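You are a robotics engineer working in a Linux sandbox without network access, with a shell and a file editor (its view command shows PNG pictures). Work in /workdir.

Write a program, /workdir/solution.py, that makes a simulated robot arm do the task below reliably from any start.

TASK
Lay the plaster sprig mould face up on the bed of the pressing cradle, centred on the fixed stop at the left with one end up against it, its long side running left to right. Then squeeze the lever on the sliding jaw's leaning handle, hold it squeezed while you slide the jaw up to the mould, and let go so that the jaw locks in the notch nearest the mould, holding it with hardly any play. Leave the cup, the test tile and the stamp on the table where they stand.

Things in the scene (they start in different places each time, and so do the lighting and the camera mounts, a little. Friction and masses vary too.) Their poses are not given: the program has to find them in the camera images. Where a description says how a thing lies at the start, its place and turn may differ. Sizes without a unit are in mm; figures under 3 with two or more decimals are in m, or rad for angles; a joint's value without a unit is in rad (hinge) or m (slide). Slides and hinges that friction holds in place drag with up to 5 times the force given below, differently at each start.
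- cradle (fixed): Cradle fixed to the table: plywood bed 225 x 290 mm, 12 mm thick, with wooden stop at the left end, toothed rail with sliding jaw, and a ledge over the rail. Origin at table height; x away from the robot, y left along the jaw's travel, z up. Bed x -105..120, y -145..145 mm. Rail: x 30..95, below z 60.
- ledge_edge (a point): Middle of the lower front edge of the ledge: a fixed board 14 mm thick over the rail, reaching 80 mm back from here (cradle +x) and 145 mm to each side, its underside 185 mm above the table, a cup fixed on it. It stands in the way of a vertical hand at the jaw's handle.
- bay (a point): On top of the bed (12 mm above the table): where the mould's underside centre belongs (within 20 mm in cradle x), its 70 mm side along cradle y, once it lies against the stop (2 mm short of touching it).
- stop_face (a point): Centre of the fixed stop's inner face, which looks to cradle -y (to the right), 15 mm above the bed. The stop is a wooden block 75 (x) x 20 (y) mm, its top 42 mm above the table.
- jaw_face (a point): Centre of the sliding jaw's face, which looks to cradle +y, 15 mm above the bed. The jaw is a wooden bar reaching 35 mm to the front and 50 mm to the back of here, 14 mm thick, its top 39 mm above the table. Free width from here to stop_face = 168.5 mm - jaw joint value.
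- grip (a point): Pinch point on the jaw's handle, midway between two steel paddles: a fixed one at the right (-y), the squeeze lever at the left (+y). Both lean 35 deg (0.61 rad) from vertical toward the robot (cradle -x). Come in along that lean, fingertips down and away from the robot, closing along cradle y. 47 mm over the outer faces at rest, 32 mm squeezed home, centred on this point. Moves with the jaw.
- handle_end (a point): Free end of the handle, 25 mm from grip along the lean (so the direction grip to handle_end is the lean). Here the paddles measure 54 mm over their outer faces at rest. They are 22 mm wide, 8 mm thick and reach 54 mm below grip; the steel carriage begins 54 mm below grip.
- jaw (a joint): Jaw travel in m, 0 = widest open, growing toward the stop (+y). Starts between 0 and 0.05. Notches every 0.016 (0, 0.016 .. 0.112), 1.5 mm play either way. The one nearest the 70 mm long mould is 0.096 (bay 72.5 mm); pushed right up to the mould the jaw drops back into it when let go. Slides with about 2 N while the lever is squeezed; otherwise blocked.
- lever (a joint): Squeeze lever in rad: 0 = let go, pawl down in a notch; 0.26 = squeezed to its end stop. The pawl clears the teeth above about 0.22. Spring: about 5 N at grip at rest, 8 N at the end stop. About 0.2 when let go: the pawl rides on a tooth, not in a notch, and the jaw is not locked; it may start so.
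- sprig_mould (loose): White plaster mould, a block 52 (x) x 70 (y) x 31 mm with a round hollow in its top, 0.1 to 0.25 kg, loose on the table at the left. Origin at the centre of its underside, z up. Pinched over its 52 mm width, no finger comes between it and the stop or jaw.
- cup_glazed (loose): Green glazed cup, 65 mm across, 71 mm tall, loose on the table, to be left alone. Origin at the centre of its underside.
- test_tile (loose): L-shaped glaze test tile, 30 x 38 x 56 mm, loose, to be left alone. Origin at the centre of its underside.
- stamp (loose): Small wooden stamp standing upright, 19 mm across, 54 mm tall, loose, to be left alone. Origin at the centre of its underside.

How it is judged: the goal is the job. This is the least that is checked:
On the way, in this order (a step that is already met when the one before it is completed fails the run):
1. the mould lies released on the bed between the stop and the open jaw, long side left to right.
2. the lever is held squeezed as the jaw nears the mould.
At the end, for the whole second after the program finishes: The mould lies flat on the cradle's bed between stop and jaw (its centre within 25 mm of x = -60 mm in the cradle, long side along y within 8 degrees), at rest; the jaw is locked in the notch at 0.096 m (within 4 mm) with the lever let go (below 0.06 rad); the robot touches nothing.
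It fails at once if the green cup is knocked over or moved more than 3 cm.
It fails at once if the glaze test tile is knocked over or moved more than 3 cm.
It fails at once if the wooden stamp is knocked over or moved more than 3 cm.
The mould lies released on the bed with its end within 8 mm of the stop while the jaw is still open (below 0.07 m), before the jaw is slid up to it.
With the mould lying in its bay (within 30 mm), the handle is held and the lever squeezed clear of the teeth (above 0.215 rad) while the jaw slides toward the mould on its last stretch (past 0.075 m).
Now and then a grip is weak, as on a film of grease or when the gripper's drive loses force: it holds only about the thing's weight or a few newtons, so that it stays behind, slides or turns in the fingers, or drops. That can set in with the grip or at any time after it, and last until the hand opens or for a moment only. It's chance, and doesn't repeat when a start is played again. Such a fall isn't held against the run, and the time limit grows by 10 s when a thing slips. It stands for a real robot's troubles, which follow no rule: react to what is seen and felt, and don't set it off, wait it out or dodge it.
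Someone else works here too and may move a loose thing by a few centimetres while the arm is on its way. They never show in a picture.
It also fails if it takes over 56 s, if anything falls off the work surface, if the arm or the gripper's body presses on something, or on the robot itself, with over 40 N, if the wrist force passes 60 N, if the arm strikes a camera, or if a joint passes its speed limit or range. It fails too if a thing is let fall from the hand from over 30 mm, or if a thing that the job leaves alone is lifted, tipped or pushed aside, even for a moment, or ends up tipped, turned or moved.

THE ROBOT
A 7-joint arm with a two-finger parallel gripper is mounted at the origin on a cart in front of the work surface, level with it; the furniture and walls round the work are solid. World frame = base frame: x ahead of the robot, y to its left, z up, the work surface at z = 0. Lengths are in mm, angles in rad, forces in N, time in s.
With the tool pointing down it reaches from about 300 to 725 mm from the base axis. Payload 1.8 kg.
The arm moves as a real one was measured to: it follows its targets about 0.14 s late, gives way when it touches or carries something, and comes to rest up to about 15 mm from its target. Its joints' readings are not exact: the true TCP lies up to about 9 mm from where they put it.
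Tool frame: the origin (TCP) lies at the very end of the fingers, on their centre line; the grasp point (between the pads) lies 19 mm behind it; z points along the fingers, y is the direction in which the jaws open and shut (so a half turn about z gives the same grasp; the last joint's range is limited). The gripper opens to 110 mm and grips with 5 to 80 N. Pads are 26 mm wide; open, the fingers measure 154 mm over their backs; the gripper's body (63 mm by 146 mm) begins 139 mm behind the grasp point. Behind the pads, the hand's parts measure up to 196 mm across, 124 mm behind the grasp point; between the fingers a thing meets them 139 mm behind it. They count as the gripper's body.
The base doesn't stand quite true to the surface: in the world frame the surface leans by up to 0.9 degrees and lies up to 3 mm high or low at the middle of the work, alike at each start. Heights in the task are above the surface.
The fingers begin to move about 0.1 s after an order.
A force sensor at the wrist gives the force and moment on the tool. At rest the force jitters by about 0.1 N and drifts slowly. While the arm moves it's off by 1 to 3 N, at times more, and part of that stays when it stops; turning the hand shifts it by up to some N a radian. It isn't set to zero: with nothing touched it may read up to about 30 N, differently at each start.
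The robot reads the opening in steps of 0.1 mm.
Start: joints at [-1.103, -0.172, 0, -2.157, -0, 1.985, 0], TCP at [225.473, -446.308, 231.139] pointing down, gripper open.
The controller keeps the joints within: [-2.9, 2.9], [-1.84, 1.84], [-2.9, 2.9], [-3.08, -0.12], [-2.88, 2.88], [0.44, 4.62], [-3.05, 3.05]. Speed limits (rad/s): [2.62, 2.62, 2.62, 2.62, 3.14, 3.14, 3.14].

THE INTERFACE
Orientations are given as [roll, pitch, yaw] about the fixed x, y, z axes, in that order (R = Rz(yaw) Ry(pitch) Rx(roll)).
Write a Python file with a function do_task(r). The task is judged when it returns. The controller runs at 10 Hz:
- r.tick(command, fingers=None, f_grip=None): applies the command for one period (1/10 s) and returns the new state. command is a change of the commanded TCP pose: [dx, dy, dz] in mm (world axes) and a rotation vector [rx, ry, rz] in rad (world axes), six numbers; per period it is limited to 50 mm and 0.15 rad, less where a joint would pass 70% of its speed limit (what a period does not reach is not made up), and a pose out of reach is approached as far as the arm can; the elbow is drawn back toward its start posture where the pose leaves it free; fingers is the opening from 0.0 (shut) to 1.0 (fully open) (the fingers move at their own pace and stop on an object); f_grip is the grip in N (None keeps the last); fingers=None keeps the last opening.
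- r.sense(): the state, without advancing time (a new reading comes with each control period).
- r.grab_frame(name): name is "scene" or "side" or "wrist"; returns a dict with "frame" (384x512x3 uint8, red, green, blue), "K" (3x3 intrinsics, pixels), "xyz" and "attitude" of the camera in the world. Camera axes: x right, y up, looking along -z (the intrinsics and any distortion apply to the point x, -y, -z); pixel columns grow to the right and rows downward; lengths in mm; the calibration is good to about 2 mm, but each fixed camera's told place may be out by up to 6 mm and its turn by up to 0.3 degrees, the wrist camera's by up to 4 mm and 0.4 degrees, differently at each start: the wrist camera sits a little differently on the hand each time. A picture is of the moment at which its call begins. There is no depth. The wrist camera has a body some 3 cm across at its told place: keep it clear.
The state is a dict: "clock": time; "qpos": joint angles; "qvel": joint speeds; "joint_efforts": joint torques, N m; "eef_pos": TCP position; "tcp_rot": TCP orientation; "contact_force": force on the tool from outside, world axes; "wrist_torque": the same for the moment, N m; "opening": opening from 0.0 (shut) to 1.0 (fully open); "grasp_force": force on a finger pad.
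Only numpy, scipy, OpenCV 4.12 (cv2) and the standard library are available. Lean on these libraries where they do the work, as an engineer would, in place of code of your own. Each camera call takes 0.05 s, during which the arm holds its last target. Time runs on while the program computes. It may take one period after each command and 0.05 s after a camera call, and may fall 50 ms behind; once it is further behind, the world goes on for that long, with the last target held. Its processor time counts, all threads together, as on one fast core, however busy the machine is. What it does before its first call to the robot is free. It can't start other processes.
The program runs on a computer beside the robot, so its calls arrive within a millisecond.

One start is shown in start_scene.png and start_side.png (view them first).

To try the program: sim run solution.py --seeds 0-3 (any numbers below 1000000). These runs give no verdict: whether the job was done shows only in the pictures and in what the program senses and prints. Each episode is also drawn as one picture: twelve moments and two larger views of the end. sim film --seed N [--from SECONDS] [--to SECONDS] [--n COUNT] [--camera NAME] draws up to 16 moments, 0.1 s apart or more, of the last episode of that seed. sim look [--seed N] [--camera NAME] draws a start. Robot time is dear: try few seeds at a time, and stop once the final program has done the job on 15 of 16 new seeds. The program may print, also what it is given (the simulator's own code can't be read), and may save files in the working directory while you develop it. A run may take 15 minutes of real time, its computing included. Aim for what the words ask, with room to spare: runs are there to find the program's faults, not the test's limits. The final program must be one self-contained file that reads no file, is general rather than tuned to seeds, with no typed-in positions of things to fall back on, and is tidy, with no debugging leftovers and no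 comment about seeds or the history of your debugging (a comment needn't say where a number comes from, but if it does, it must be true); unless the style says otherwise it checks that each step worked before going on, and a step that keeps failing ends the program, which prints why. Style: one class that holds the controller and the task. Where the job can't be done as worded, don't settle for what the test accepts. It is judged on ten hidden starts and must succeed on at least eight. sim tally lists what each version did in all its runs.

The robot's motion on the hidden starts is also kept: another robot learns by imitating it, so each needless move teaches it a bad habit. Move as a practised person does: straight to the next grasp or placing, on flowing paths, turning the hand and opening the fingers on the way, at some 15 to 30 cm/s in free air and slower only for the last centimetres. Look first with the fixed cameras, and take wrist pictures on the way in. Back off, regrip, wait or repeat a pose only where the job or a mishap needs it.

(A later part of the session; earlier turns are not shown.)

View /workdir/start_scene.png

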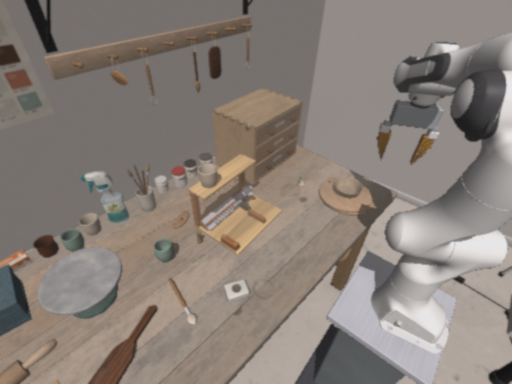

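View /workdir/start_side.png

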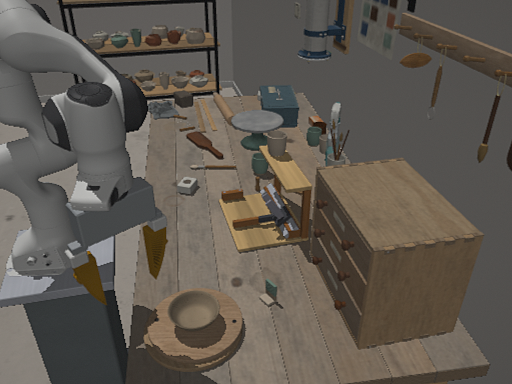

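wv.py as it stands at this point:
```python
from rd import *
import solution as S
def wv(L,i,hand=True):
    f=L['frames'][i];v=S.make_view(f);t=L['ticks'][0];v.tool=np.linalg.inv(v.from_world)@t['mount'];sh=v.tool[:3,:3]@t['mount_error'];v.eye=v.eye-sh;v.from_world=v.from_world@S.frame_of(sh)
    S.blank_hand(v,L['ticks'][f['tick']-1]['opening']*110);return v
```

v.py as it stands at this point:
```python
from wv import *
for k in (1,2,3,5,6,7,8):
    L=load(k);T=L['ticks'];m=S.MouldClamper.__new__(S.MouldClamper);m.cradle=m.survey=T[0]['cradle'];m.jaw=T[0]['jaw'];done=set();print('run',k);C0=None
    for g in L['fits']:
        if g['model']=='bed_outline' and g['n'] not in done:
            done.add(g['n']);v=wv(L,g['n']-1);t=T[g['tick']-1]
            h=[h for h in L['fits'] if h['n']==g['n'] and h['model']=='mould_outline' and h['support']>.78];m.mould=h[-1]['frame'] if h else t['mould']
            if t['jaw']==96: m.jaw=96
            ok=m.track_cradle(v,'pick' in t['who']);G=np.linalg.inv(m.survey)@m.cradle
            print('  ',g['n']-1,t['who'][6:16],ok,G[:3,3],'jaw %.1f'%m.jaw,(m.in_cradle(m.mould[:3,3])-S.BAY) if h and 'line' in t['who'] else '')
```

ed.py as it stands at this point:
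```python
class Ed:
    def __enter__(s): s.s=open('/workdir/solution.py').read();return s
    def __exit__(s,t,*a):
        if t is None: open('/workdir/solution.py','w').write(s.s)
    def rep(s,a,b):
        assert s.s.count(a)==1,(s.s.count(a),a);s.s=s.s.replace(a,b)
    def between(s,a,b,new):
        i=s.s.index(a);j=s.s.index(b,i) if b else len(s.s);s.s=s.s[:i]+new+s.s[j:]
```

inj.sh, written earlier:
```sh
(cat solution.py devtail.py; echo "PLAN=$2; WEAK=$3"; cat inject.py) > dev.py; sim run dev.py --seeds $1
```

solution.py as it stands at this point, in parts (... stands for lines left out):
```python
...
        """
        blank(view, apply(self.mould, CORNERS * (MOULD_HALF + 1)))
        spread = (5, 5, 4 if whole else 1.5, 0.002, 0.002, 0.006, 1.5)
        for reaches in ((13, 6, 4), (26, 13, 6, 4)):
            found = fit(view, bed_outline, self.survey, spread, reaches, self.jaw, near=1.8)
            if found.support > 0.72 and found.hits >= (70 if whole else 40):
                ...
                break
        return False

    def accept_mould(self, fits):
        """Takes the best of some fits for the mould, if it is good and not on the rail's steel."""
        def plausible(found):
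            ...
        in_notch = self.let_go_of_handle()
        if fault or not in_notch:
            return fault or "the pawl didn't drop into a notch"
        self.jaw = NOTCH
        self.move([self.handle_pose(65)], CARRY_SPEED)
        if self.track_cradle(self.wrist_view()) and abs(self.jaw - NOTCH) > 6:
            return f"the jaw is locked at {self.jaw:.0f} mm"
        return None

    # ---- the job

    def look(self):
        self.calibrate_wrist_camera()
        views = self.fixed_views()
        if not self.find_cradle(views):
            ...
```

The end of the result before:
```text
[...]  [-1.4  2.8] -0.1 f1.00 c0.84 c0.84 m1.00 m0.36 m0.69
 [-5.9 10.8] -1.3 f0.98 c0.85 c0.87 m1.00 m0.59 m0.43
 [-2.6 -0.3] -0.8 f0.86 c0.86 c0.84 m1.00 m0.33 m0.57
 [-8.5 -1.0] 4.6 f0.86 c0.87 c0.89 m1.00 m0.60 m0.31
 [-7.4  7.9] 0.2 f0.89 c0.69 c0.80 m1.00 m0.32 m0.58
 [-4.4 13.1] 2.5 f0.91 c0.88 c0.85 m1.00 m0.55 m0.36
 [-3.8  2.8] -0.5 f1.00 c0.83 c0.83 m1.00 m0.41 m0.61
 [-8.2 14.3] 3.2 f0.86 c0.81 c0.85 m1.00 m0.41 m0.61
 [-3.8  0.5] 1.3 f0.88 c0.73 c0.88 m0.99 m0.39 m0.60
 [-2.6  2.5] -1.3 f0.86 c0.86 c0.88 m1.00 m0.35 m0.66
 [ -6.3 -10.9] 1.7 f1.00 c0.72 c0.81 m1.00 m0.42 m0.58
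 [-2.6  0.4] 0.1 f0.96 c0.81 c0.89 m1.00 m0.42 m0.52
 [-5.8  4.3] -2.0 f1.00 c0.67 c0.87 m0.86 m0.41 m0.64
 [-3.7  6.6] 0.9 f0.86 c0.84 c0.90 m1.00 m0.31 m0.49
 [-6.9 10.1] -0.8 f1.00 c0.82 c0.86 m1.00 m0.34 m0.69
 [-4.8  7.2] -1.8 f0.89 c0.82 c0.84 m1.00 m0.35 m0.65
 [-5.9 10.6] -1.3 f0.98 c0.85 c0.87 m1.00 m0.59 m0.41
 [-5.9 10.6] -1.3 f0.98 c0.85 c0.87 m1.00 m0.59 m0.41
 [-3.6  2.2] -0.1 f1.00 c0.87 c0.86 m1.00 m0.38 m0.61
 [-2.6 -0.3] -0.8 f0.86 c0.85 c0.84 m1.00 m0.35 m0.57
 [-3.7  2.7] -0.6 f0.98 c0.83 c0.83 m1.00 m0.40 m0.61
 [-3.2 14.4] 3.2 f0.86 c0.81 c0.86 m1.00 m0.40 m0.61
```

```bash
cd /workdir; cat > v.py <<'E'
from wv import *
L=load(7);T=L['ticks'];ims=[]
for i,(u0,v0) in ((3,(30,60)),(20,(190,30))):
    v=wv(L,i);C=T[0]['cradle']
    f=S.fit(v,S.bed_outline,C,(5,5,4,.002,.002,.006,1.5),(26,13,6,4),32,1.8);print(f.support,f.hits,(np.linalg.inv(C)@f.frame)[:3,3],f.jaw)
    rows=S.bed_outline(S.apply(np.linalg.inv(f.frame),v.eye),f.jaw)
    im=cv2.resize(L['frames'][i]['frame'][...,::-1],None,fx=4,fy=4,interpolation=cv2.INTER_CUBIC)
    seen,found,px,ac=S.find_edges(v,f.frame,rows,6)
    for u in (S.project(v,S.apply(f.frame,rows[seen,:3]))+.5)*4-.5: cv2.circle(im,tuple(np.round(u).astype(int)),1,(255,0,0),-1)
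    for u in (px+.5)*4-.5: cv2.circle(im,tuple(np.round(u).astype(int)),1,(0,0,255),-1)
    ims.append(im[v0*4:v0*4+1000,u0*4:u0*4+950])
cv2.imwrite('z0.png',np.hstack(ims))
E
python3 v.py
```

View /workdir/z0.png

```text
0.7175572519083969 94 [10.7  5.8 10.6] 31.47439349738819
0.5714285714285714 64 [9.7 7.3 3.8] 30.33686586511485
```

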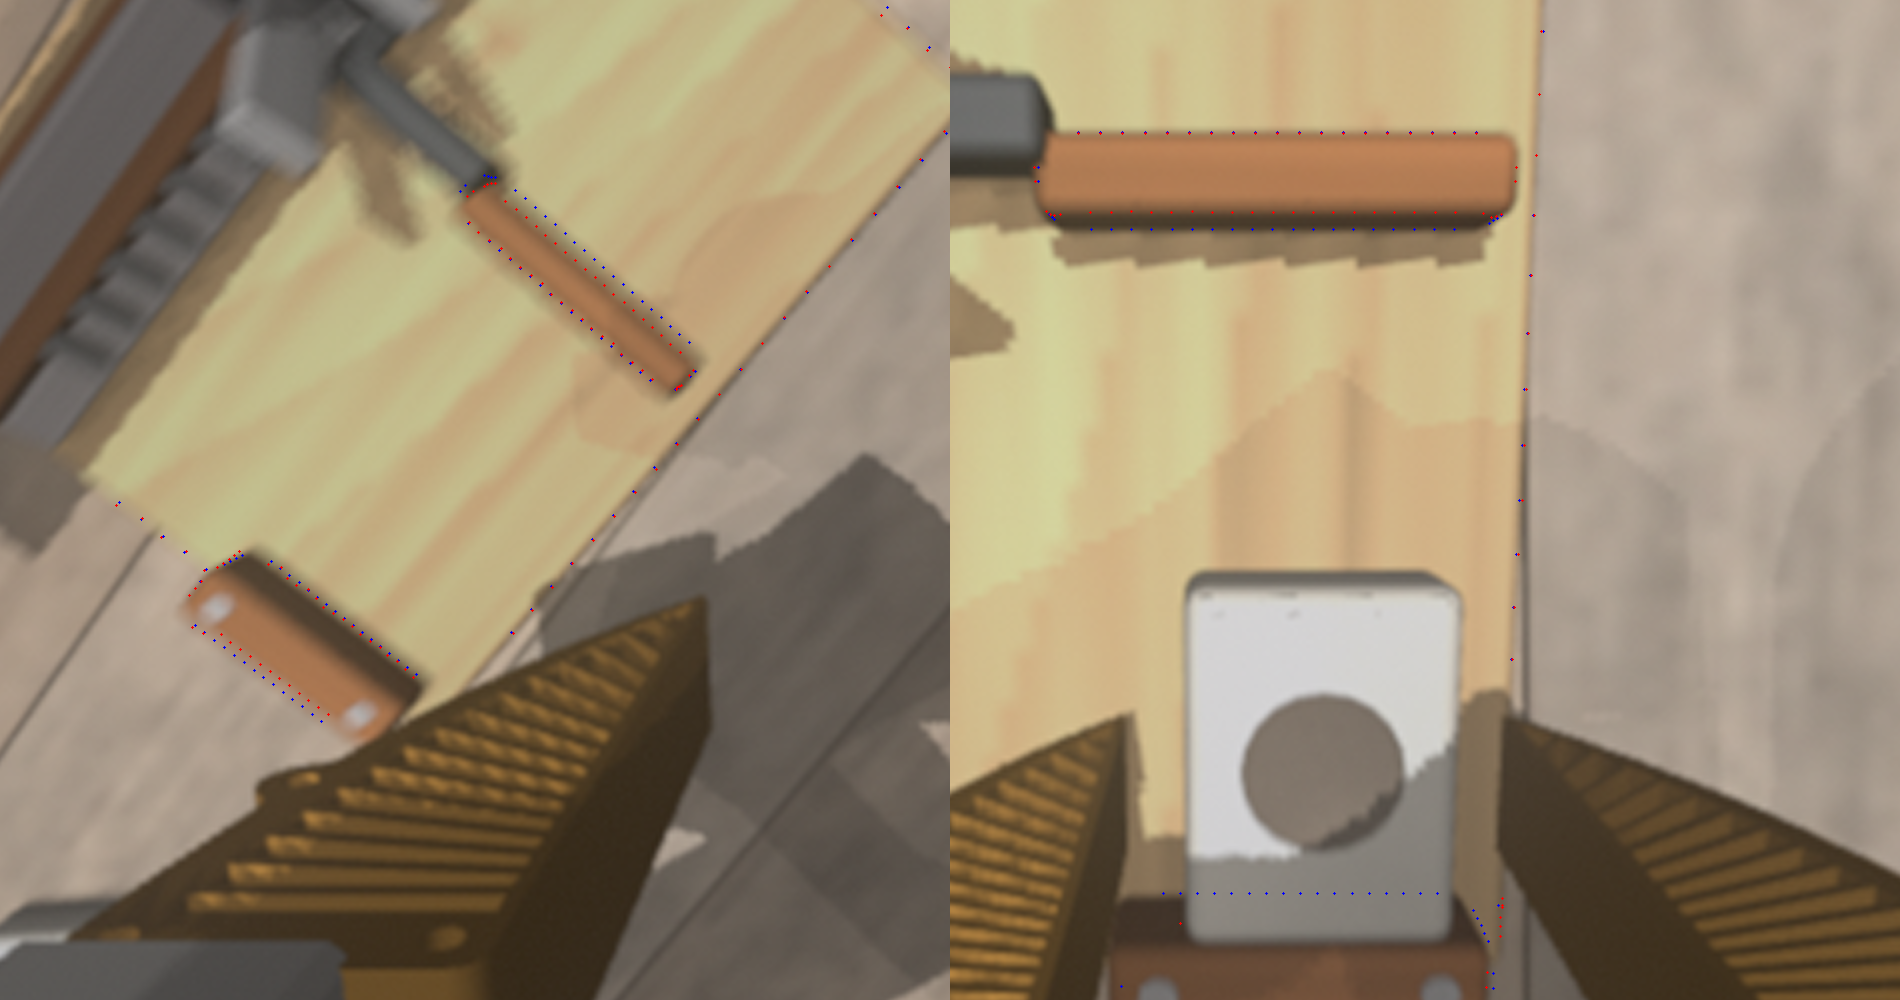

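```bash
cd /workdir; python3 - <<'E'
from ed import Ed
with Ed() as e:
    e.between("        for reaches in ((13, 6, 4)","    def accept_mould",'''        found = fit(view, bed_outline, self.survey, spread, (13, 6, 4), self.jaw, near=1.8)
        if found.support < 0.8:
            wider = fit(view, bed_outline, self.survey, spread, (26, 12, 4), self.jaw, near=1.8)
            found = max(found, wider, key=lambda candidate: candidate.hits)
        if found.support < 0.55 or found.hits < (70 if whole else 40):
            return False
        self.cradle, self.jaw = found.frame, found.jaw
        if whole:
            self.survey = found.frame
        return True

''')
    e.between("        self.jaw = NOTCH\n","    # ---- the job",'''        self.jaw = NOTCH
        self.move([self.handle_pose(65)], CARRY_SPEED)
        notch = apply(self.cradle, (0, NOTCH, 0))
        if self.track_cradle(self.wrist_view()):
            short = self.in_cradle(notch)[1] - self.jaw
            if abs(short) > 8:
                return f"the jaw is locked {short:.0f} mm short of its notch"
        return None

''')
E
sh inj.sh 15 "[]" "['squeeze','slide']"; python3 rd.py 9 2.8 | cut -c1-165
```

```text
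seed 15: ran (18.4 s, 0.05 s of it while the program computed)
  peaks (forces smoothed over 0.04 s; joint_speed as a share of its limit): {'wrist_N': 13.19, 'joint_speed': 0.41}
  printed:
    /workdir/runs/r009.pkl
    Trying again: the lever wasn't squeezed home.
    Trying again: the lever slipped.
    The mould is clamped.
seed 15 drawn, picture: /workdir/pics/film_27_15.png
1 run
2.80 glide/pick_mould           [-120.8  197.2  177.7] e [-18.9 -46.0  10.5] tr [ 0.4 -0.3  0.9] F [-1.1  1.7 -1.8] w 110.0 g 0.0 yaw -52
      fit 5 track_mould mould_outline [-82.8 310.8   8.8] [ 0.1  0.1 45.5] jaw 0.0 sup 0.31 hits 11/0  28ms
      fit 5 find_mould mould_outline [-74.5 320.6   5.3] [ 0.1  0.1 45.0] jaw 0.0 sup 1.00 hits 24/0  36ms
2.95 glide/pick_mould           [-111.5  233.9  170.7] e [-16.7 -35.6  13.2] tr [ 0.4 -0.3  0.9] F [ 0.3  0.5 -0.0] w 110.0 g 0.0 yaw -52
3.05 glide/pick_mould           [-104.3  252.6  164.1] e [-15.9 -40.0  22.6] tr [ 0.5 -0.2  0.9] F [ 0.7 -0.3  0.9] w 110.0 g 0.0 yaw -52
      fit 6 track_mould mould_outline [-75.5 317.2   6.3] [ 0.1  0.1 45.0] jaw 0.0 sup 0.99 hits 76/0  28ms
3.20 glide/pick_mould           [-95.1 280.8 147.7] e [-17.7 -33.4  32.4] tr [ 0.6 -0.1  0.8] F [-0.4  0.3  1.1] w 110.0 g 0.0 yaw -53
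3.30 glide/pick_mould           [-87.2 296.8 131.3] e [-11.9 -20.4  43.6] tr [0.6 0.1 0.8] F [1.0 1.4 1.0] w 110.0 g 0.0 yaw -53
      fit 7 track_mould mould_outline [-76.1 315.3   7.0] [ 0.1  0.1 44.7] jaw 0.0 sup 0.93 hits 82/0  12ms
3.45 glide/pick_mould           [-82.1 312.3  96.1] e [-6.2 -3.0 31.7] tr [0.6 0.3 0.7] F [0.7 2.4 0.7] w 110.0 g 0.0 yaw -53
3.55 glide/pick_mould           [-80.3 314.1  73.0] e [-4.3 -1.2 29.0] tr [0.8 0.4 0.6] F [-1.1  1.4 -1.5] w 86.1 g 0.0 yaw -53
      fit 8 track_mould mould_outline [-76.2 312.4   9.2] [ 0.2  0.1 44.7] jaw 0.0 sup 0.97 hits 85/0  23ms
3.70 glide/pick_mould           [-78.1 313.6  44.9] e [-2.0  1.3 14.8] tr [1.0 0.5 0.9] F [-1.2  0.8 -0.5] w 76.4 g 0.0 yaw -53
3.80 glide/pick_mould           [-76.9 313.0  32.5] e [-0.8  0.6 13.6] tr [1.2 0.7 1.5] F [-0.3  0.1 -1.4] w 76.1 g 0.0 yaw -53
3.90 glide/pick_mould           [-75.9 312.5  23.0] e [ 0.3  0.2 11.9] tr [1.4 0.9 2.7] F [ 0.4  1.0 -0.7] w 76.0 g 0.0 yaw -53
4.00 glide/pick_mould           [-75.7 312.8  15.7] e [ 0.6  0.5 10.2] tr [1.3 0.8 4.1] F [ 0.5 -0.0 -0.5] w 76.0 g 0.0 yaw -53
4.10 glide/pick_mould           [-76.0 313.7  10.6] e [0.2 1.3 8.0] tr [1.1 0.7 4.5] F [ 0.0  0.5 -0.8] w 76.0 g 0.0 yaw -53
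4.20 settle/pick_mould          [-76.5 314.3   7.7] e [-0.2  1.9  5.1] tr [1.1 0.2 4.2] F [-0.2  0.5 -0.7] w 76.0 g 0.0 yaw -53
4.30 settle/pick_mould          [-76.2 314.4   6.2] e [0.0 2.0 3.6] tr [ 1.1 -0.5  3.1] F [-0.3  0.1  0.3] w 76.0 g 0.0 yaw -53
4.40 settle/pick_mould          [-75.1 313.8   5.1] e [1.1 1.4 2.5] tr [ 1.1 -1.2  1.9] F [0.5 0.2 0.4] w 76.0 g 0.0 yaw -53
4.50 close_fingers/pick_mould   [-73.9 312.4   4.0] e [2.3 0.0 1.3] tr [ 0.7 -1.7  1.0] F [ 0.4  0.4 -0.1] w 76.0 g 0.0 yaw -53
4.60 close_fingers/pick_mould   [-72.9 310.5   2.7] e [ 3.3 -1.8  0.1] tr [ 0.7 -1.7  1.0] F [-1.3 -0.4  0.2] w 50.2 g 23.4 yaw -53
4.70 close_fingers/pick_mould   [-72.3 310.5   2.7] e [ 3.9 -1.8  0.0] tr [ 0.7 -1.7  1.0] F [-1.0 -0.1  5.8] w 49.7 g 40.0 yaw -53
4.80 glide/carry_mould          [-72.3 310.6   2.8] e [ 3.9 -1.8 -6.9] tr [ 0.7 -1.7  1.0] F [0.5 0.6 1.4] w 49.7 g 40.0 yaw -53
4.90 glide/carry_mould          [-72.6 311.0   3.3] e [  3.6  -1.3 -20.4] tr [-0.6 -1.1  1.0] F [ 0.8  0.0 -2.1] w 49.7 g 40.0 yaw -53
5.00 glide/carry_mould          [-73.4 312.5   7.2] e [  2.7   0.1 -37.5] tr [-1.2 -0.7  1.2] F [ 0.6  0.8 -3.0] w 49.7 g 40.0 yaw -53
      fit 9 track_mould_in_hand mould_outline [-75.7 314.5  17.4] [ 0.9 -0.1 44.0] jaw 0.0 sup 1.00 hits 64/0  32ms
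5.15 glide/carry_mould          [-74.1 312.2  25.2] e [  1.9   0.3 -38.4] tr [-1.2 -0.6  1.7] F [-0.3  0.5 -2.7] w 49.7 g 40.0 yaw -53
5.25 glide/carry_mould          [-73.5 310.6  41.8] e [  1.2  14.7 -28.8] tr [-1.2 -0.5  2.5] F [ 0.9  1.2 -1.4] w 49.7 g 40.0 yaw -56
5.35 glide/carry_mould          [-71.0 303.9  57.5] e [  2.4  25.0 -15.7] tr [-1.1 -0.3  3.3] F [ 2.4  0.9 -0.5] w 49.7 g 39.9 yaw -60
      fit 10 track_mould_in_hand mould_outline [-73.2 306.0  67.8] [ 1.1 -0.2 41.8] jaw 0.0 sup 1.00 hits 64/0  31ms
5.50 glide/carry_mould          [-64.4 284.9  70.6] e [ 7.6 23.1 -4.0] tr [-1.2 -0.0  3.8] F [ 0.6  1.0 -0.2] w 49.7 g 40.0 yaw -63
5.60 glide/carry_mould          [-62.9 270.4  71.9] e [ 7.7 25.7 -3.5] tr [-1.6 -0.1  3.9] F [ 1.1 -0.5 -4.1] w 49.7 g 39.9 yaw -66
5.70 glide/carry_mould          [-63.2 253.4  70.6] e [ 6.1 25.9 -5.3] tr [-2.0 -0.1  4.0] F [ 0.8  0.2 -1.8] w 49.7 g 39.9 yaw -69
      fit 11 track_mould_in_hand mould_outline [-65.1 255.9  80.7] [ 1.1  0.2 34.1] jaw 0.0 sup 1.00 hits 64/0  15ms
5.85 glide/carry_mould          [-63.9 229.6  69.3] e [ 4.0 19.1 -6.9] tr [-2.2  0.2  4.3] F [-0.7 -0.8 -3.7] w 49.7 g 39.9 yaw -73
5.95 glide/carry_mould          [-63.8 216.3  69.5] e [ 2.7 23.0 -6.7] tr [-2.2  0.3  4.7] F [-0.2  0.6 -3.5] w 49.7 g 39.9 yaw -76
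6.05 glide/carry_mould          [-62.8 201.3  70.2] e [ 2.4 25.2 -6.0] tr [-2.1  0.4  5.1] F [ 0.3  1.9 -0.8] w 49.7 g 39.9 yaw -79
      fit 12 track_mould_in_hand mould_outline [-64.0 204.0  80.6] [ 1.5  0.8 24.4] jaw 0.0 sup 1.00 hits 64/0  36ms
      fit 12 track_cradle bed_outline [0.5 0.8 1.0] [-0.1  0.0 -0.3] jaw 33.8 sup 0.96 hits 64/0  52ms
6.20 glide/carry_mould          [-61.0 178.0  71.3] e [ 4.0 20.8 -4.4] tr [-2.0  0.6  5.5] F [ 0.3  0.7 -0.5] w 49.7 g 39.9 yaw -83
6.30 glide/carry_mould          [-60.4 163.3  71.6] e [ 3.3 23.4 -3.6] tr [-2.0  0.7  5.8] F [ 0.3  0.4 -0.6] w 49.7 g 39.9 yaw -86
6.40 glide/carry_mould          [-59.8 147.0  71.5] e [ 2.7 24.3 -2.9] tr [-1.9  0.8  6.1] F [ 1.5 -1.0 -1.9] w 49.7 g 39.9 yaw -89
      fit 13 track_mould_in_hand mould_outline [-60.5 149.9  81.9] [ 0.8  0.5 14.8] jaw 0.0 sup 0.91 hits 58/0  32ms
      fit 13 track_cradle bed_outline [1.1 0.3 1.8] [-0.0 -0.0 -0.7] jaw 32.3 sup 0.81 hits 50/0  39ms
6.55 glide/carry_mould          [-58.7 123.3  71.0] e [ 1.7 18.0 -2.9] tr [-1.9  1.0  6.3] F [-0.6  0.7 -2.0] w 49.7 g 39.9 yaw -93
6.65 glide/carry_mould          [-57.8 109.7  70.7] e [ 1.4 21.4 -0.8] tr [-1.9  1.1  6.5] F [-0.0  0.1 -1.8] w 49.7 g 39.9 yaw -96
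6.75 glide/carry_mould          [-56.4  94.8  69.4] e [ 1.7 20.6  4.6] tr [-1.8  1.2  6.8] F [-0.4  0.6 -1.2] w 49.7 g 39.9 yaw -98
      fit 14 track_mould_in_hand mould_outline [-56.7  97.8  79.5] [0.9 0.3 4.6] jaw 0.0 sup 1.00 hits 64/0  19ms
      fit 14 track_cradle bed_outline [ 1.5  0.0 -1.1] [-0.0 -0.0 -0.4] jaw 31.2 sup 0.69 hits 44/0  32ms
      fit 14 track_cradle bed_outline [ 1.5 -0.0 -1.2] [-0.0 -0.0 -0.4] jaw 31.2 sup 0.69 hits 45/0  35ms
6.90 glide/carry_mould          [-55.4  75.0  64.4] e [ 2.7  0.1 17.4] tr [-1.8  1.5  7.1] F [ 0.7 -1.1 -0.2] w 49.7 g 40.0 yaw -98
7.00 glide/carry_mould          [-56.7  70.9  58.2] e [ 1.4 -6.0 21.4] tr [-2.2  1.9  7.5] F [-0.4 -1.1 -0.3] w 49.7 g 40.0 yaw -98
7.10 glide/carry_mould          [-59.5  72.2  49.2] e [-1.4 -6.5 19.4] tr [-2.5  2.8  6.8] F [ 0.8  0.3 -1.1] w 49.7 g 40.0 yaw -98
7.20 glide/carry_mould          [-61.9  74.6  39.6] e [-3.8 -5.3 14.8] tr [-2.0  3.9  5.2] F [ 1.0 -0.1 -2.3] w 49.7 g 40.0 yaw -98
7.30 glide/carry_mould          [-62.7  77.2  31.4] e [-4.7 -3.3  8.5] tr [-0.7  4.8  3.7] F [ 0.0 -0.1 -1.5] w 49.7 g 40.0 yaw -98
7.40 nudge/seat_mould           [-62.8  79.0  25.2] e [-6.0 -4.5  4.7] tr [0.9 5.4 2.6] F [ 1.0  0.0 -2.1] w 49.7 g 40.0 yaw -98
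7.50 nudge/seat_mould           [-62.7  80.7  20.7] e [-7.1 -5.8  2.8] tr [0.9 5.4 2.6] F [ 0.5  0.2 -2.0] w 49.7 g 40.0 yaw -98
7.60 nudge/seat_mould           [-62.3  83.0  17.9] e [-7.9 -6.4  2.4] tr [0.9 5.4 2.6] F [ 0.6 -0.1 -1.8] w 49.7 g 40.0 yaw -98
7.70 nudge/seat_mould           [-61.5  86.0  16.0] e [-8.1 -6.4  3.1] tr [0.9 5.4 2.6] F [ 0.4  0.3 -1.8] w 49.7 g 40.0 yaw -98
7.80 nudge/seat_mould           [-60.3  89.0  14.4] e [-7.9 -6.4  4.0] tr [0.9 5.4 2.6] F [-2.1 -8.3  9.4] w 49.7 g 40.0 yaw -98
7.90 nudge/seat_mould           [-60.1  88.7  14.5] e [ 0.3 -0.3  0.1] tr [0.0 0.0 2.6] F [ 0.1 -1.2  0.1] w 49.7 g 40.0 yaw -98
8.00 nudge/seat_mould           [-59.9  88.3  14.5] e [ 0.4 -0.7  0.1] tr [0.0 0.0 2.6] F [0.4 0.5 0.3] w 66.1 g 0.0 yaw -98
8.10 glide/line_up_with_handle  [-59.8  87.9  14.5] e [ 0.5 -1.1 -6.9] tr [0.0 0.0 2.6] F [ 0.3  0.2 -0.0] w 69.5 g 0.0 yaw -98
8.20 glide/line_up_with_handle  [-59.3  87.8  15.3] e [  1.0  -1.3 -20.1] tr [-0.2  0.4  2.6] F [ 0.5  0.3 -0.5] w 70.0 g 0.0 yaw -98
8.30 glide/line_up_with_handle  [-58.7  87.8  21.0] e [  1.5  -1.2 -35.5] tr [-0.4  0.6  2.8] F [-0.3  0.3 -2.2] w 70.0 g 0.0 yaw -98
8.40 glide/line_up_with_handle  [-58.4  87.8  35.4] e [  1.8  -1.3 -49.1] tr [-0.4  0.6  3.1] F [ 0.1 -0.5 -2.4] w 70.0 g 0.0 yaw -98
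      fit 15 track_mould mould_outline [-59.9  91.8  27.6] [ 0.2 -0.1 -0.4] jaw 0.0 sup 1.00 hits 88/0  16ms
      fit 15 track_cradle bed_outline [ 1.4  3.1 -1.1] [-0.0 -0.0  0.0] jaw 31.1 sup 0.63 hits 62/0  39ms
      fit 15 track_cradle bed_outline [ 1.4  3.1 -1.1] [-0.0 -0.0  0.0] jaw 31.1 sup 0.64 hits 63/0  31ms
8.55 glide/line_up_with_handle  [-55.5  88.0  70.6] e [  4.4  -0.6 -42.7] tr [-0.4  0.5  3.2] F [ 0.3 -0.6 -0.7] w 70.0 g 0.0 yaw -98
8.65 glide/line_up_with_handle  [-54.4  87.9  96.0] e [  3.7   6.6 -34.1] tr [-0.4  0.4  3.4] F [0.4 2.2 0.5] w 70.0 g 0.0 yaw -93
8.75 glide/line_up_with_handle  [-51.2  86.0 119.0] e [  4.4  13.7 -19.4] tr [-0.5  0.4  3.4] F [0.5 0.5 1.3] w 70.0 g 0.0 yaw -87
8.85 glide/line_up_with_handle  [-46.9  80.5 135.9] e [ 6.3 17.4 -7.9] tr [-0.6  0.3  3.4] F [0.7 0.5 1.5] w 70.0 g 0.0 yaw -81
8.95 glide/line_up_with_handle  [-45.1  72.2 145.2] e [ 5.8 18.4 -2.5] tr [-0.7  0.2  3.3] F [-0.2  1.1  0.5] w 70.0 g 0.0 yaw -74
9.05 glide/line_up_with_handle  [-43.2  63.1 148.9] e [ 5.2 18.6 -1.8] tr [-0.8  0.1  3.2] F [ 0.4 -0.6  1.2] w 70.0 g 0.0 yaw -68
9.15 glide/line_up_with_handle  [-41.0  53.6 149.7] e [ 5.0 18.5 -3.2] tr [-0.9  0.1  3.1] F [ 1.1  0.9 -0.5] w 70.0 g 0.0 yaw -62
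9.25 glide/line_up_with_handle  [-38.7  43.8 150.0] e [ 4.8 18.0 -4.8] tr [-0.9 -0.0  3.1] F [-0.0  1.0  0.1] w 70.0 g 0.0 yaw -56
9.35 glide/line_up_with_handle  [-36.3  34.1 150.7] e [ 4.7 17.7 -5.4] tr [-1.0 -0.0  3.1] F [ 1.6  1.0 -0.6] w 70.0 g 0.0 yaw -49
9.45 glide/line_up_with_handle  [-33.9  24.4 151.9] e [ 4.5 17.3 -5.3] tr [-1.0 -0.1  3.2] F [-0.8  1.3 -1.9] w 70.0 g 0.0 yaw -43
9.55 glide/line_up_with_handle  [-31.3  14.4 153.3] e [ 4.2 16.7 -4.7] tr [-1.0 -0.1  3.2] F [-0.1 -0.1 -0.6] w 70.0 g 0.0 yaw -37
9.65 glide/line_up_with_handle  [-28.7   4.2 154.6] e [ 3.7 15.9 -3.8] tr [-1.0 -0.1  3.3] F [-0.9  0.8 -0.0] w 70.0 g 0.0 yaw -30
      fit 16 track_mould mould_outline [-62.3  90.5  24.5] [ 0.2 -0.0 -0.0] jaw 0.0 sup 0.95 hits 55/0  16ms
      fit 16 track_cradle bed_outline [ 0.6 -0.7  0.5] [-0.0 -0.0  0.3] jaw 33.2 sup 0.89 hits 63/0  28ms
9.80 glide/line_up_with_handle  [-26.5  -9.4 155.2] e [ 2.8 13.1 -4.5] tr [-1.1 -0.0  3.4] F [ 1.7  0.2 -0.5] w 70.0 g 0.0 yaw -24
9.90 glide/line_up_with_handle  [-23.7 -18.1 156.1] e [ 1.3 13.8 -2.4] tr [-1.0 -0.0  3.4] F [ 1.0  1.0 -0.2] w 92.1 g 0.0 yaw -18
10.00 glide/line_up_with_handle  [-19.6 -28.7 156.4] e [-0.3 12.3  1.5] tr [-1.0 -0.0  3.5] F [1.5 2.4 0.0] w 99.1 g 0.0 yaw -12
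      fit 17 track_cradle bed_outline [ 0.3 -1.9  1.0] [-0.0 -0.0  0.2] jaw 33.9 sup 0.91 hits 71/0  52ms
10.15 glide/line_up_with_handle  [-16.1 -44.0 154.0] e [-6.0  3.5  9.4] tr [-1.0  0.1  3.6] F [-0.4 -1.9  0.6] w 100.0 g 0.0 yaw -8
10.25 glide/line_up_with_handle  [-13.2 -49.7 151.4] e [-15.6  -2.2  24.6] tr [-1.0  0.3  3.7] F [-1.6 -1.1  2.3] w 100.0 g 0.0 yaw -8
10.35 glide/line_up_with_handle  [ -7.9 -50.1 143.6] e [-20.7  -2.7  31.7] tr [-1.0  0.6  3.5] F [-1.0 -0.1  1.3] w 100.0 g 0.0 yaw -8
      fit 18 track_cradle bed_outline [0.0 0.0 0.0] [ 0.0  0.0 -0.0] jaw 32.9 sup 0.95 hits 75/0  52ms
10.50 glide/line_up_with_handle  [ -0.3 -46.4 122.3] e [-20.0   0.2  21.8] tr [-0.7  0.8  3.2] F [-0.1  0.3  0.5] w 100.0 g 0.0 yaw -8
10.60 glide/line_up_with_handle  [  4.9 -44.4 108.7] e [-19.8   2.2  15.5] tr [1.8 0.5 1.6] F [-0.7  1.2  0.5] w 100.0 g 0.0 yaw -8
10.70 glide/line_up_with_handle  [ 11.5 -44.6  98.0] e [-15.7   2.1   8.3] tr [ 5.3 -0.3  0.9] F [ 0.7  0.4 -0.3] w 100.0 g 0.0 yaw -8
10.80 glide/line_up_with_handle  [ 18.6 -46.0  90.7] e [-10.7   0.6   4.1] tr [ 8.5 -1.0  1.1] F [ 0.0  0.1 -0.4] w 100.0 g 0.0 yaw -8
10.90 glide/line_up_with_handle  [ 25.7 -46.3  86.7] e [-5.2  0.3  2.2] tr [10.9 -1.2  1.7] F [ 0.4  0.3 -0.7] w 100.0 g 0.0 yaw -8
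11.00 settle/take_handle         [ 31.5 -45.1  84.7] e [0.7 1.6 0.3] tr [11.6 -1.3  2.5] F [ 0.5  1.5 -0.5] w 100.0 g 0.0 yaw -8
11.10 close_fingers/take_handle  [ 35.0 -43.8  84.0] e [ 4.1  2.9 -0.4] tr [10.9 -1.9  2.9] F [ 0.2  0.6 -0.4] w 100.0 g 0.0 yaw -8
11.20 close_fingers/take_handle  [ 36.0 -43.6  84.3] e [ 5.1  3.1 -0.2] tr [10.9 -1.9  2.9] F [-0.0  0.8  0.4] w 74.3 g 0.0 yaw -8
11.30 close_fingers/take_handle  [ 36.3 -41.7  84.3] e [ 5.4  5.0 -0.1] tr [10.9 -1.9  2.9] F [-3.2 -1.3  2.1] w 48.7 g 6.1 yaw -8
11.40 close_fingers/take_handle  [ 36.3 -41.9  84.3] e [ 5.4  4.7 -0.2] tr [10.9 -1.9  2.9] F [-2.2  0.4  2.6] w 47.8 g 4.9 yaw -8
11.50 nudge/let_go_of_handle     [ 36.3 -43.3  84.3] e [ 0.0 -1.4  0.1] tr [0.0 0.0 3.0] F [-1.5  0.2  2.0] w 45.0 g 4.9 yaw -8
11.60 nudge/let_go_of_handle     [ 36.4 -42.5  84.3] e [ 0.1 -0.6  0.0] tr [0.0 0.0 3.0] F [-1.1 -1.1  1.1] w 46.5 g 4.9 yaw -8
11.70 nudge/let_go_of_handle     [ 36.4 -42.4  84.3] e [ 0.1 -0.5 -0.0] tr [0.0 0.0 3.0] F [-1.9 -0.9  1.9] w 46.4 g 4.9 yaw -8
11.80 nudge/let_go_of_handle     [ 36.4 -41.1  84.2] e [ 0.2  0.8 -0.1] tr [0.0 0.0 3.0] F [-1.0 -0.7  0.7] w 49.7 g 4.2 yaw -8
11.90 nudge/let_go_of_handle     [ 36.7 -39.3  84.3] e [ 0.4  2.6 -0.0] tr [0.0 0.0 3.0] F [-0.4  0.1  0.2] w 75.8 g 0.0 yaw -8
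      fit 19 track_cradle bed_outline [ 4.5 -0.6  1.5] [-0.0  0.0 -0.2] jaw 30.4 sup 0.73 hits 37/0  56ms
      fit 19 track_cradle bed_outline [ 4.5 -0.6  1.5] [-0.0  0.0 -0.2] jaw 30.4 sup 0.73 hits 37/0  31ms
12.05 glide/take_handle          [ 36.9 -38.2  84.3] e [ 4.5  7.1 -0.1] tr [0.0 0.0 3.0] F [ 0.0  0.4 -0.0] w 99.0 g 0.0 yaw -8
12.15 glide/take_handle          [ 36.4 -40.2  83.9] e [ 5.5  6.5 -0.5] tr [-0.2 -1.3  2.9] F [ 0.0  0.0 -0.2] w 99.9 g 0.0 yaw -8
12.25 settle/take_handle         [ 35.3 -43.5  83.1] e [ 4.4  3.2 -1.4] tr [-0.9 -2.5  3.1] F [ 0.1  0.1 -0.2] w 100.0 g 0.0 yaw -8
12.35 settle/take_handle         [ 34.2 -46.3  82.3] e [ 3.4  0.3 -2.2] tr [-2.1 -3.2  3.5] F [-0.5  0.4  0.0] w 100.0 g 0.0 yaw -8
12.45 settle/take_handle         [ 33.5 -47.9  81.7] e [ 2.6 -1.2 -2.7] tr [-3.3 -3.3  4.3] F [-0.2  0.9 -0.0] w 100.0 g 0.0 yaw -8
12.55 settle/take_handle         [ 33.1 -48.3  81.3] e [ 2.2 -1.7 -3.2] tr [-4.2 -2.9  5.3] F [ 0.1 -0.0 -0.1] w 100.0 g 0.0 yaw -8
12.65 settle/take_handle         [ 32.8 -48.0  81.1] e [ 2.0 -1.3 -3.3] tr [-5.0 -2.3  6.4] F [ 0.1  0.3 -0.3] w 100.0 g 0.0 yaw -8
12.75 close_fingers/take_handle  [ 32.5 -47.3  81.4] e [ 1.7 -0.6 -3.0] tr [-5.6 -1.9  7.5] F [ 0.3  0.5 -0.2] w 100.0 g 0.0 yaw -8
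12.85 close_fingers/take_handle  [ 32.3 -46.5  82.4] e [ 1.4  0.1 -2.0] tr [-5.6 -1.9  7.5] F [ 0.3  0.2 -0.5] w 74.1 g 0.0 yaw -8
12.95 close_fingers/take_handle  [ 31.9 -43.9  83.6] e [ 1.0  2.7 -0.9] tr [-5.6 -1.9  7.5] F [ 0.0 -0.2 -1.6] w 34.4 g 8.5 yaw -8
13.05 close_fingers/take_handle  [ 31.7 -43.5  83.8] e [ 0.8  3.2 -0.6] tr [-5.6 -1.9  7.5] F [ 4.1  0.7 -4.0] w 29.6 g 30.0 yaw -8
13.15 close_fingers/take_handle  [ 31.7 -43.5  83.8] e [ 0.8  3.2 -0.6] tr [-5.6 -1.9  7.5] F [ 3.9  0.6 -3.9] w 29.6 g 30.0 yaw -8
13.25 nudge/slide_jaw            [ 31.7 -43.4  83.8] e [ 0.8 -2.7 -0.6] tr [-5.6 -1.9  7.5] F [ 3.3 -1.2 -3.6] w 29.6 g 30.0 yaw -8
13.35 nudge/slide_jaw            [ 31.7 -42.8  83.7] e [  0.8 -14.2  -0.7] tr [-5.6 -1.9  7.5] F [ 1.5 -3.3 -1.7] w 29.6 g 30.0 yaw -8
13.45 nudge/slide_jaw            [ 31.8 -38.1  83.6] e [  0.9 -23.0  -0.8] tr [-5.6 -1.9  7.5] F [-0.2 -3.8 -0.4] w 29.7 g 30.1 yaw -8
13.55 nudge/slide_jaw            [ 31.7 -27.7  83.6] e [  0.8 -25.2  -0.8] tr [-5.6 -1.9  7.5] F [-0.9 -3.8 -1.8] w 29.7 g 30.1 yaw -8
13.65 nudge/slide_jaw            [ 31.7 -14.6  83.6] e [  0.8 -22.3  -0.8] tr [-5.6 -1.9  7.5] F [ 0.9 -1.7 -0.7] w 29.7 g 30.1 yaw -8
13.75 nudge/slide_jaw            [31.6 -4.8 83.4] e [  0.7 -20.0  -1.0] tr [-5.6 -1.9  7.5] F [ 0.3 -7.7 -0.6] w 48.7 g 4.9 yaw -8
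13.85 nudge/let_go_of_handle     [31.7 -6.1 83.5] e [ 0.1 -1.3  0.1] tr [0.0 0.0 7.5] F [ 2.3 -7.5 -2.8] w 46.3 g 4.8 yaw -8
13.95 nudge/let_go_of_handle     [ 31.7 -11.0  83.6] e [ 0.2 -6.2  0.2] tr [0.0 0.0 7.5] F [ 1.8 -0.2 -2.7] w 39.5 g 5.0 yaw -8
14.05 nudge/let_go_of_handle     [31.8 -9.1 83.6] e [ 0.2 -4.2  0.2] tr [0.0 0.0 7.5] F [ 2.9 -2.3 -4.3] w 43.6 g 4.9 yaw -8
14.15 nudge/let_go_of_handle     [31.8 -7.1 83.6] e [ 0.2 -2.2  0.2] tr [0.0 0.0 7.5] F [ 1.6 -0.4 -3.2] w 49.2 g 4.0 yaw -8
14.25 nudge/let_go_of_handle     [31.9 -5.1 83.6] e [ 0.3 -0.2  0.2] tr [0.0 0.0 7.5] F [ 0.2 -0.2  0.2] w 75.6 g 0.0 yaw -8
14.35 close_fingers/take_handle  [31.9 -4.3 83.6] e [0.3 0.6 0.2] tr [0.0 0.0 7.5] F [0.2 0.5 0.1] w 96.9 g 0.0 yaw -8
14.45 close_fingers/take_handle  [31.9 -4.2 83.7] e [0.3 0.7 0.2] tr [0.0 0.0 7.5] F [ 0.1  0.3 -0.4] w 73.8 g 0.0 yaw -8
14.55 close_fingers/take_handle  [ 31.9 -10.4  83.8] e [ 0.4 -5.6  0.3] tr [0.0 0.0 7.5] F [-1.2 -4.5  1.6] w 37.3 g 7.4 yaw -8
14.65 close_fingers/take_handle  [ 31.9 -17.0  84.1] e [  0.4 -12.1   0.6] tr [0.0 0.0 7.5] F [ 1.2 -2.0 -1.8] w 29.9 g 30.2 yaw -8
14.75 close_fingers/take_handle  [ 32.0 -13.5  84.0] e [ 0.5 -8.6  0.6] tr [0.0 0.0 7.5] F [-3.7 -2.6  2.4] w 29.8 g 30.1 yaw -8
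14.85 nudge/slide_jaw            [32.0 -9.9 84.0] e [  0.5 -11.1   0.6] tr [0.0 0.0 7.5] F [-4.2 -1.9  3.2] w 29.8 g 30.1 yaw -8
14.95 nudge/slide_jaw            [32.0 -6.2 84.0] e [  0.4 -13.7   0.6] tr [0.0 0.0 7.5] F [-4.1 -2.1  3.1] w 29.7 g 30.1 yaw -8
15.05 nudge/slide_jaw            [32.0 -1.2 84.0] e [  0.4 -14.3   0.6] tr [0.0 0.0 7.5] F [-4.4 -2.1  3.4] w 29.7 g 30.0 yaw -8
15.15 nudge/slide_jaw            [32.0  4.1 84.0] e [  0.4 -13.4   0.6] tr [0.0 0.0 7.5] F [-4.2 -1.6  3.1] w 29.7 g 30.0 yaw -8
15.25 nudge/slide_jaw            [32.0  9.1 84.0] e [  0.4 -11.7   0.6] tr [0.0 0.0 7.5] F [-4.3 -1.4  3.2] w 29.7 g 30.0 yaw -8
15.35 nudge/slide_jaw            [31.9 13.1 84.0] e [  0.3 -10.2   0.6] tr [0.0 0.0 7.5] F [-3.2 -1.4  2.7] w 29.7 g 30.0 yaw -8
15.45 nudge/slide_jaw            [31.8 16.0 84.0] e [ 0.2 -9.8  0.6] tr [0.0 0.0 7.5] F [-1.8 -1.4  2.5] w 29.7 g 30.0 yaw -8
15.55 nudge/slide_jaw            [31.8 18.3 84.0] e [  0.2 -10.0   0.6] tr [0.0 0.0 7.5] F [-0.3 -6.7  1.2] w 29.8 g 30.0 yaw -8
15.65 nudge/slide_jaw            [31.7 18.3 84.0] e [  0.2 -12.5   0.5] tr [0.0 0.0 7.5] F [-0.6 -5.5  0.7] w 29.7 g 30.1 yaw -8
15.75 nudge/slide_jaw            [31.7 18.3 84.0] e [  0.1 -15.0   0.5] tr [0.0 0.0 7.5] F [ 0.4 -6.4  0.5] w 29.8 g 30.1 yaw -8
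15.85 nudge/let_go_of_handle     [31.7 18.1 84.0] e [ 0.0 -0.2 -0.0] tr [0.0 0.0 7.5] F [-0.1 -2.4  1.4] w 29.8 g 30.1 yaw -8
15.95 nudge/let_go_of_handle     [31.8 19.0 84.0] e [0.0 0.8 0.1] tr [0.0 0.0 7.5] F [ 2.9  1.3 -3.2] w 37.0 g 4.4 yaw -8
16.05 nudge/let_go_of_handle     [31.7 19.7 84.0] e [0.0 1.4 0.0] tr [0.0 0.0 7.5] F [ 3.3  1.9 -4.4] w 43.2 g 3.2 yaw -8
16.15 nudge/let_go_of_handle     [31.7 20.4 84.0] e [0.0 2.1 0.1] tr [0.0 0.0 7.5] F [ 1.6  3.1 -1.9] w 49.1 g 1.3 yaw -8
16.25 nudge/let_go_of_handle     [31.7 20.8 84.0] e [0.0 2.5 0.1] tr [0.0 0.0 7.5] F [ 0.1  0.5 -0.3] w 75.8 g 0.0 yaw -8
16.35 glide/move                 [31.8 20.7 84.1] e [ 4.1  2.6 -5.5] tr [0.0 0.0 7.5] F [ 0.2  0.4 -0.5] w 96.9 g 0.0 yaw -8
16.45 glide/move                 [32.4 20.6 86.2] e [ 12.8   2.8 -14.9] tr [-0.0 -0.8  7.5] F [ 0.5  0.8 -1.7] w 99.7 g 0.0 yaw -8
16.55 glide/move                 [31.3 19.9 92.4] e [ 21.2   2.7 -22.1] tr [-0.3 -1.2  7.3] F [ 0.6  0.8 -1.9] w 100.0 g 0.0 yaw -8
16.65 glide/move                 [ 26.9  19.0 103.2] e [ 23.5   2.0 -20.7] tr [-1.1 -1.3  7.3] F [ 0.6  0.6 -0.1] w 100.0 g 0.0 yaw -8
16.75 glide/move                 [ 20.4  18.2 116.4] e [ 21.6   1.4 -14.1] tr [-3.6 -1.6  7.6] F [-0.4  1.2  0.1] w 100.0 g 0.0 yaw -8
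16.85 glide/move                 [ 12.5  17.5 128.2] e [16.1  0.9 -5.6] tr [-7.4 -1.9  7.8] F [ 0.4 -0.3  0.4] w 100.0 g 0.0 yaw -8
16.95 glide/move                 [  4.4  17.0 136.0] e [10.0  0.5 -0.7] tr [-10.9  -2.1   6.9] F [-0.5 -0.3  0.9] w 100.0 g 0.0 yaw -8
17.05 glide/move                 [ -3.2  16.5 139.5] e [ 3.1 -0.0  1.8] tr [-13.1  -2.2   5.3] F [-0.1  0.5  1.0] w 100.0 g 0.0 yaw -8
      fit 20 track_cradle bed_outline [-2.1  0.1  0.2] [-0.0 -0.0  0.0] jaw 94.7 sup 1.00 hits 59/0  36ms
```

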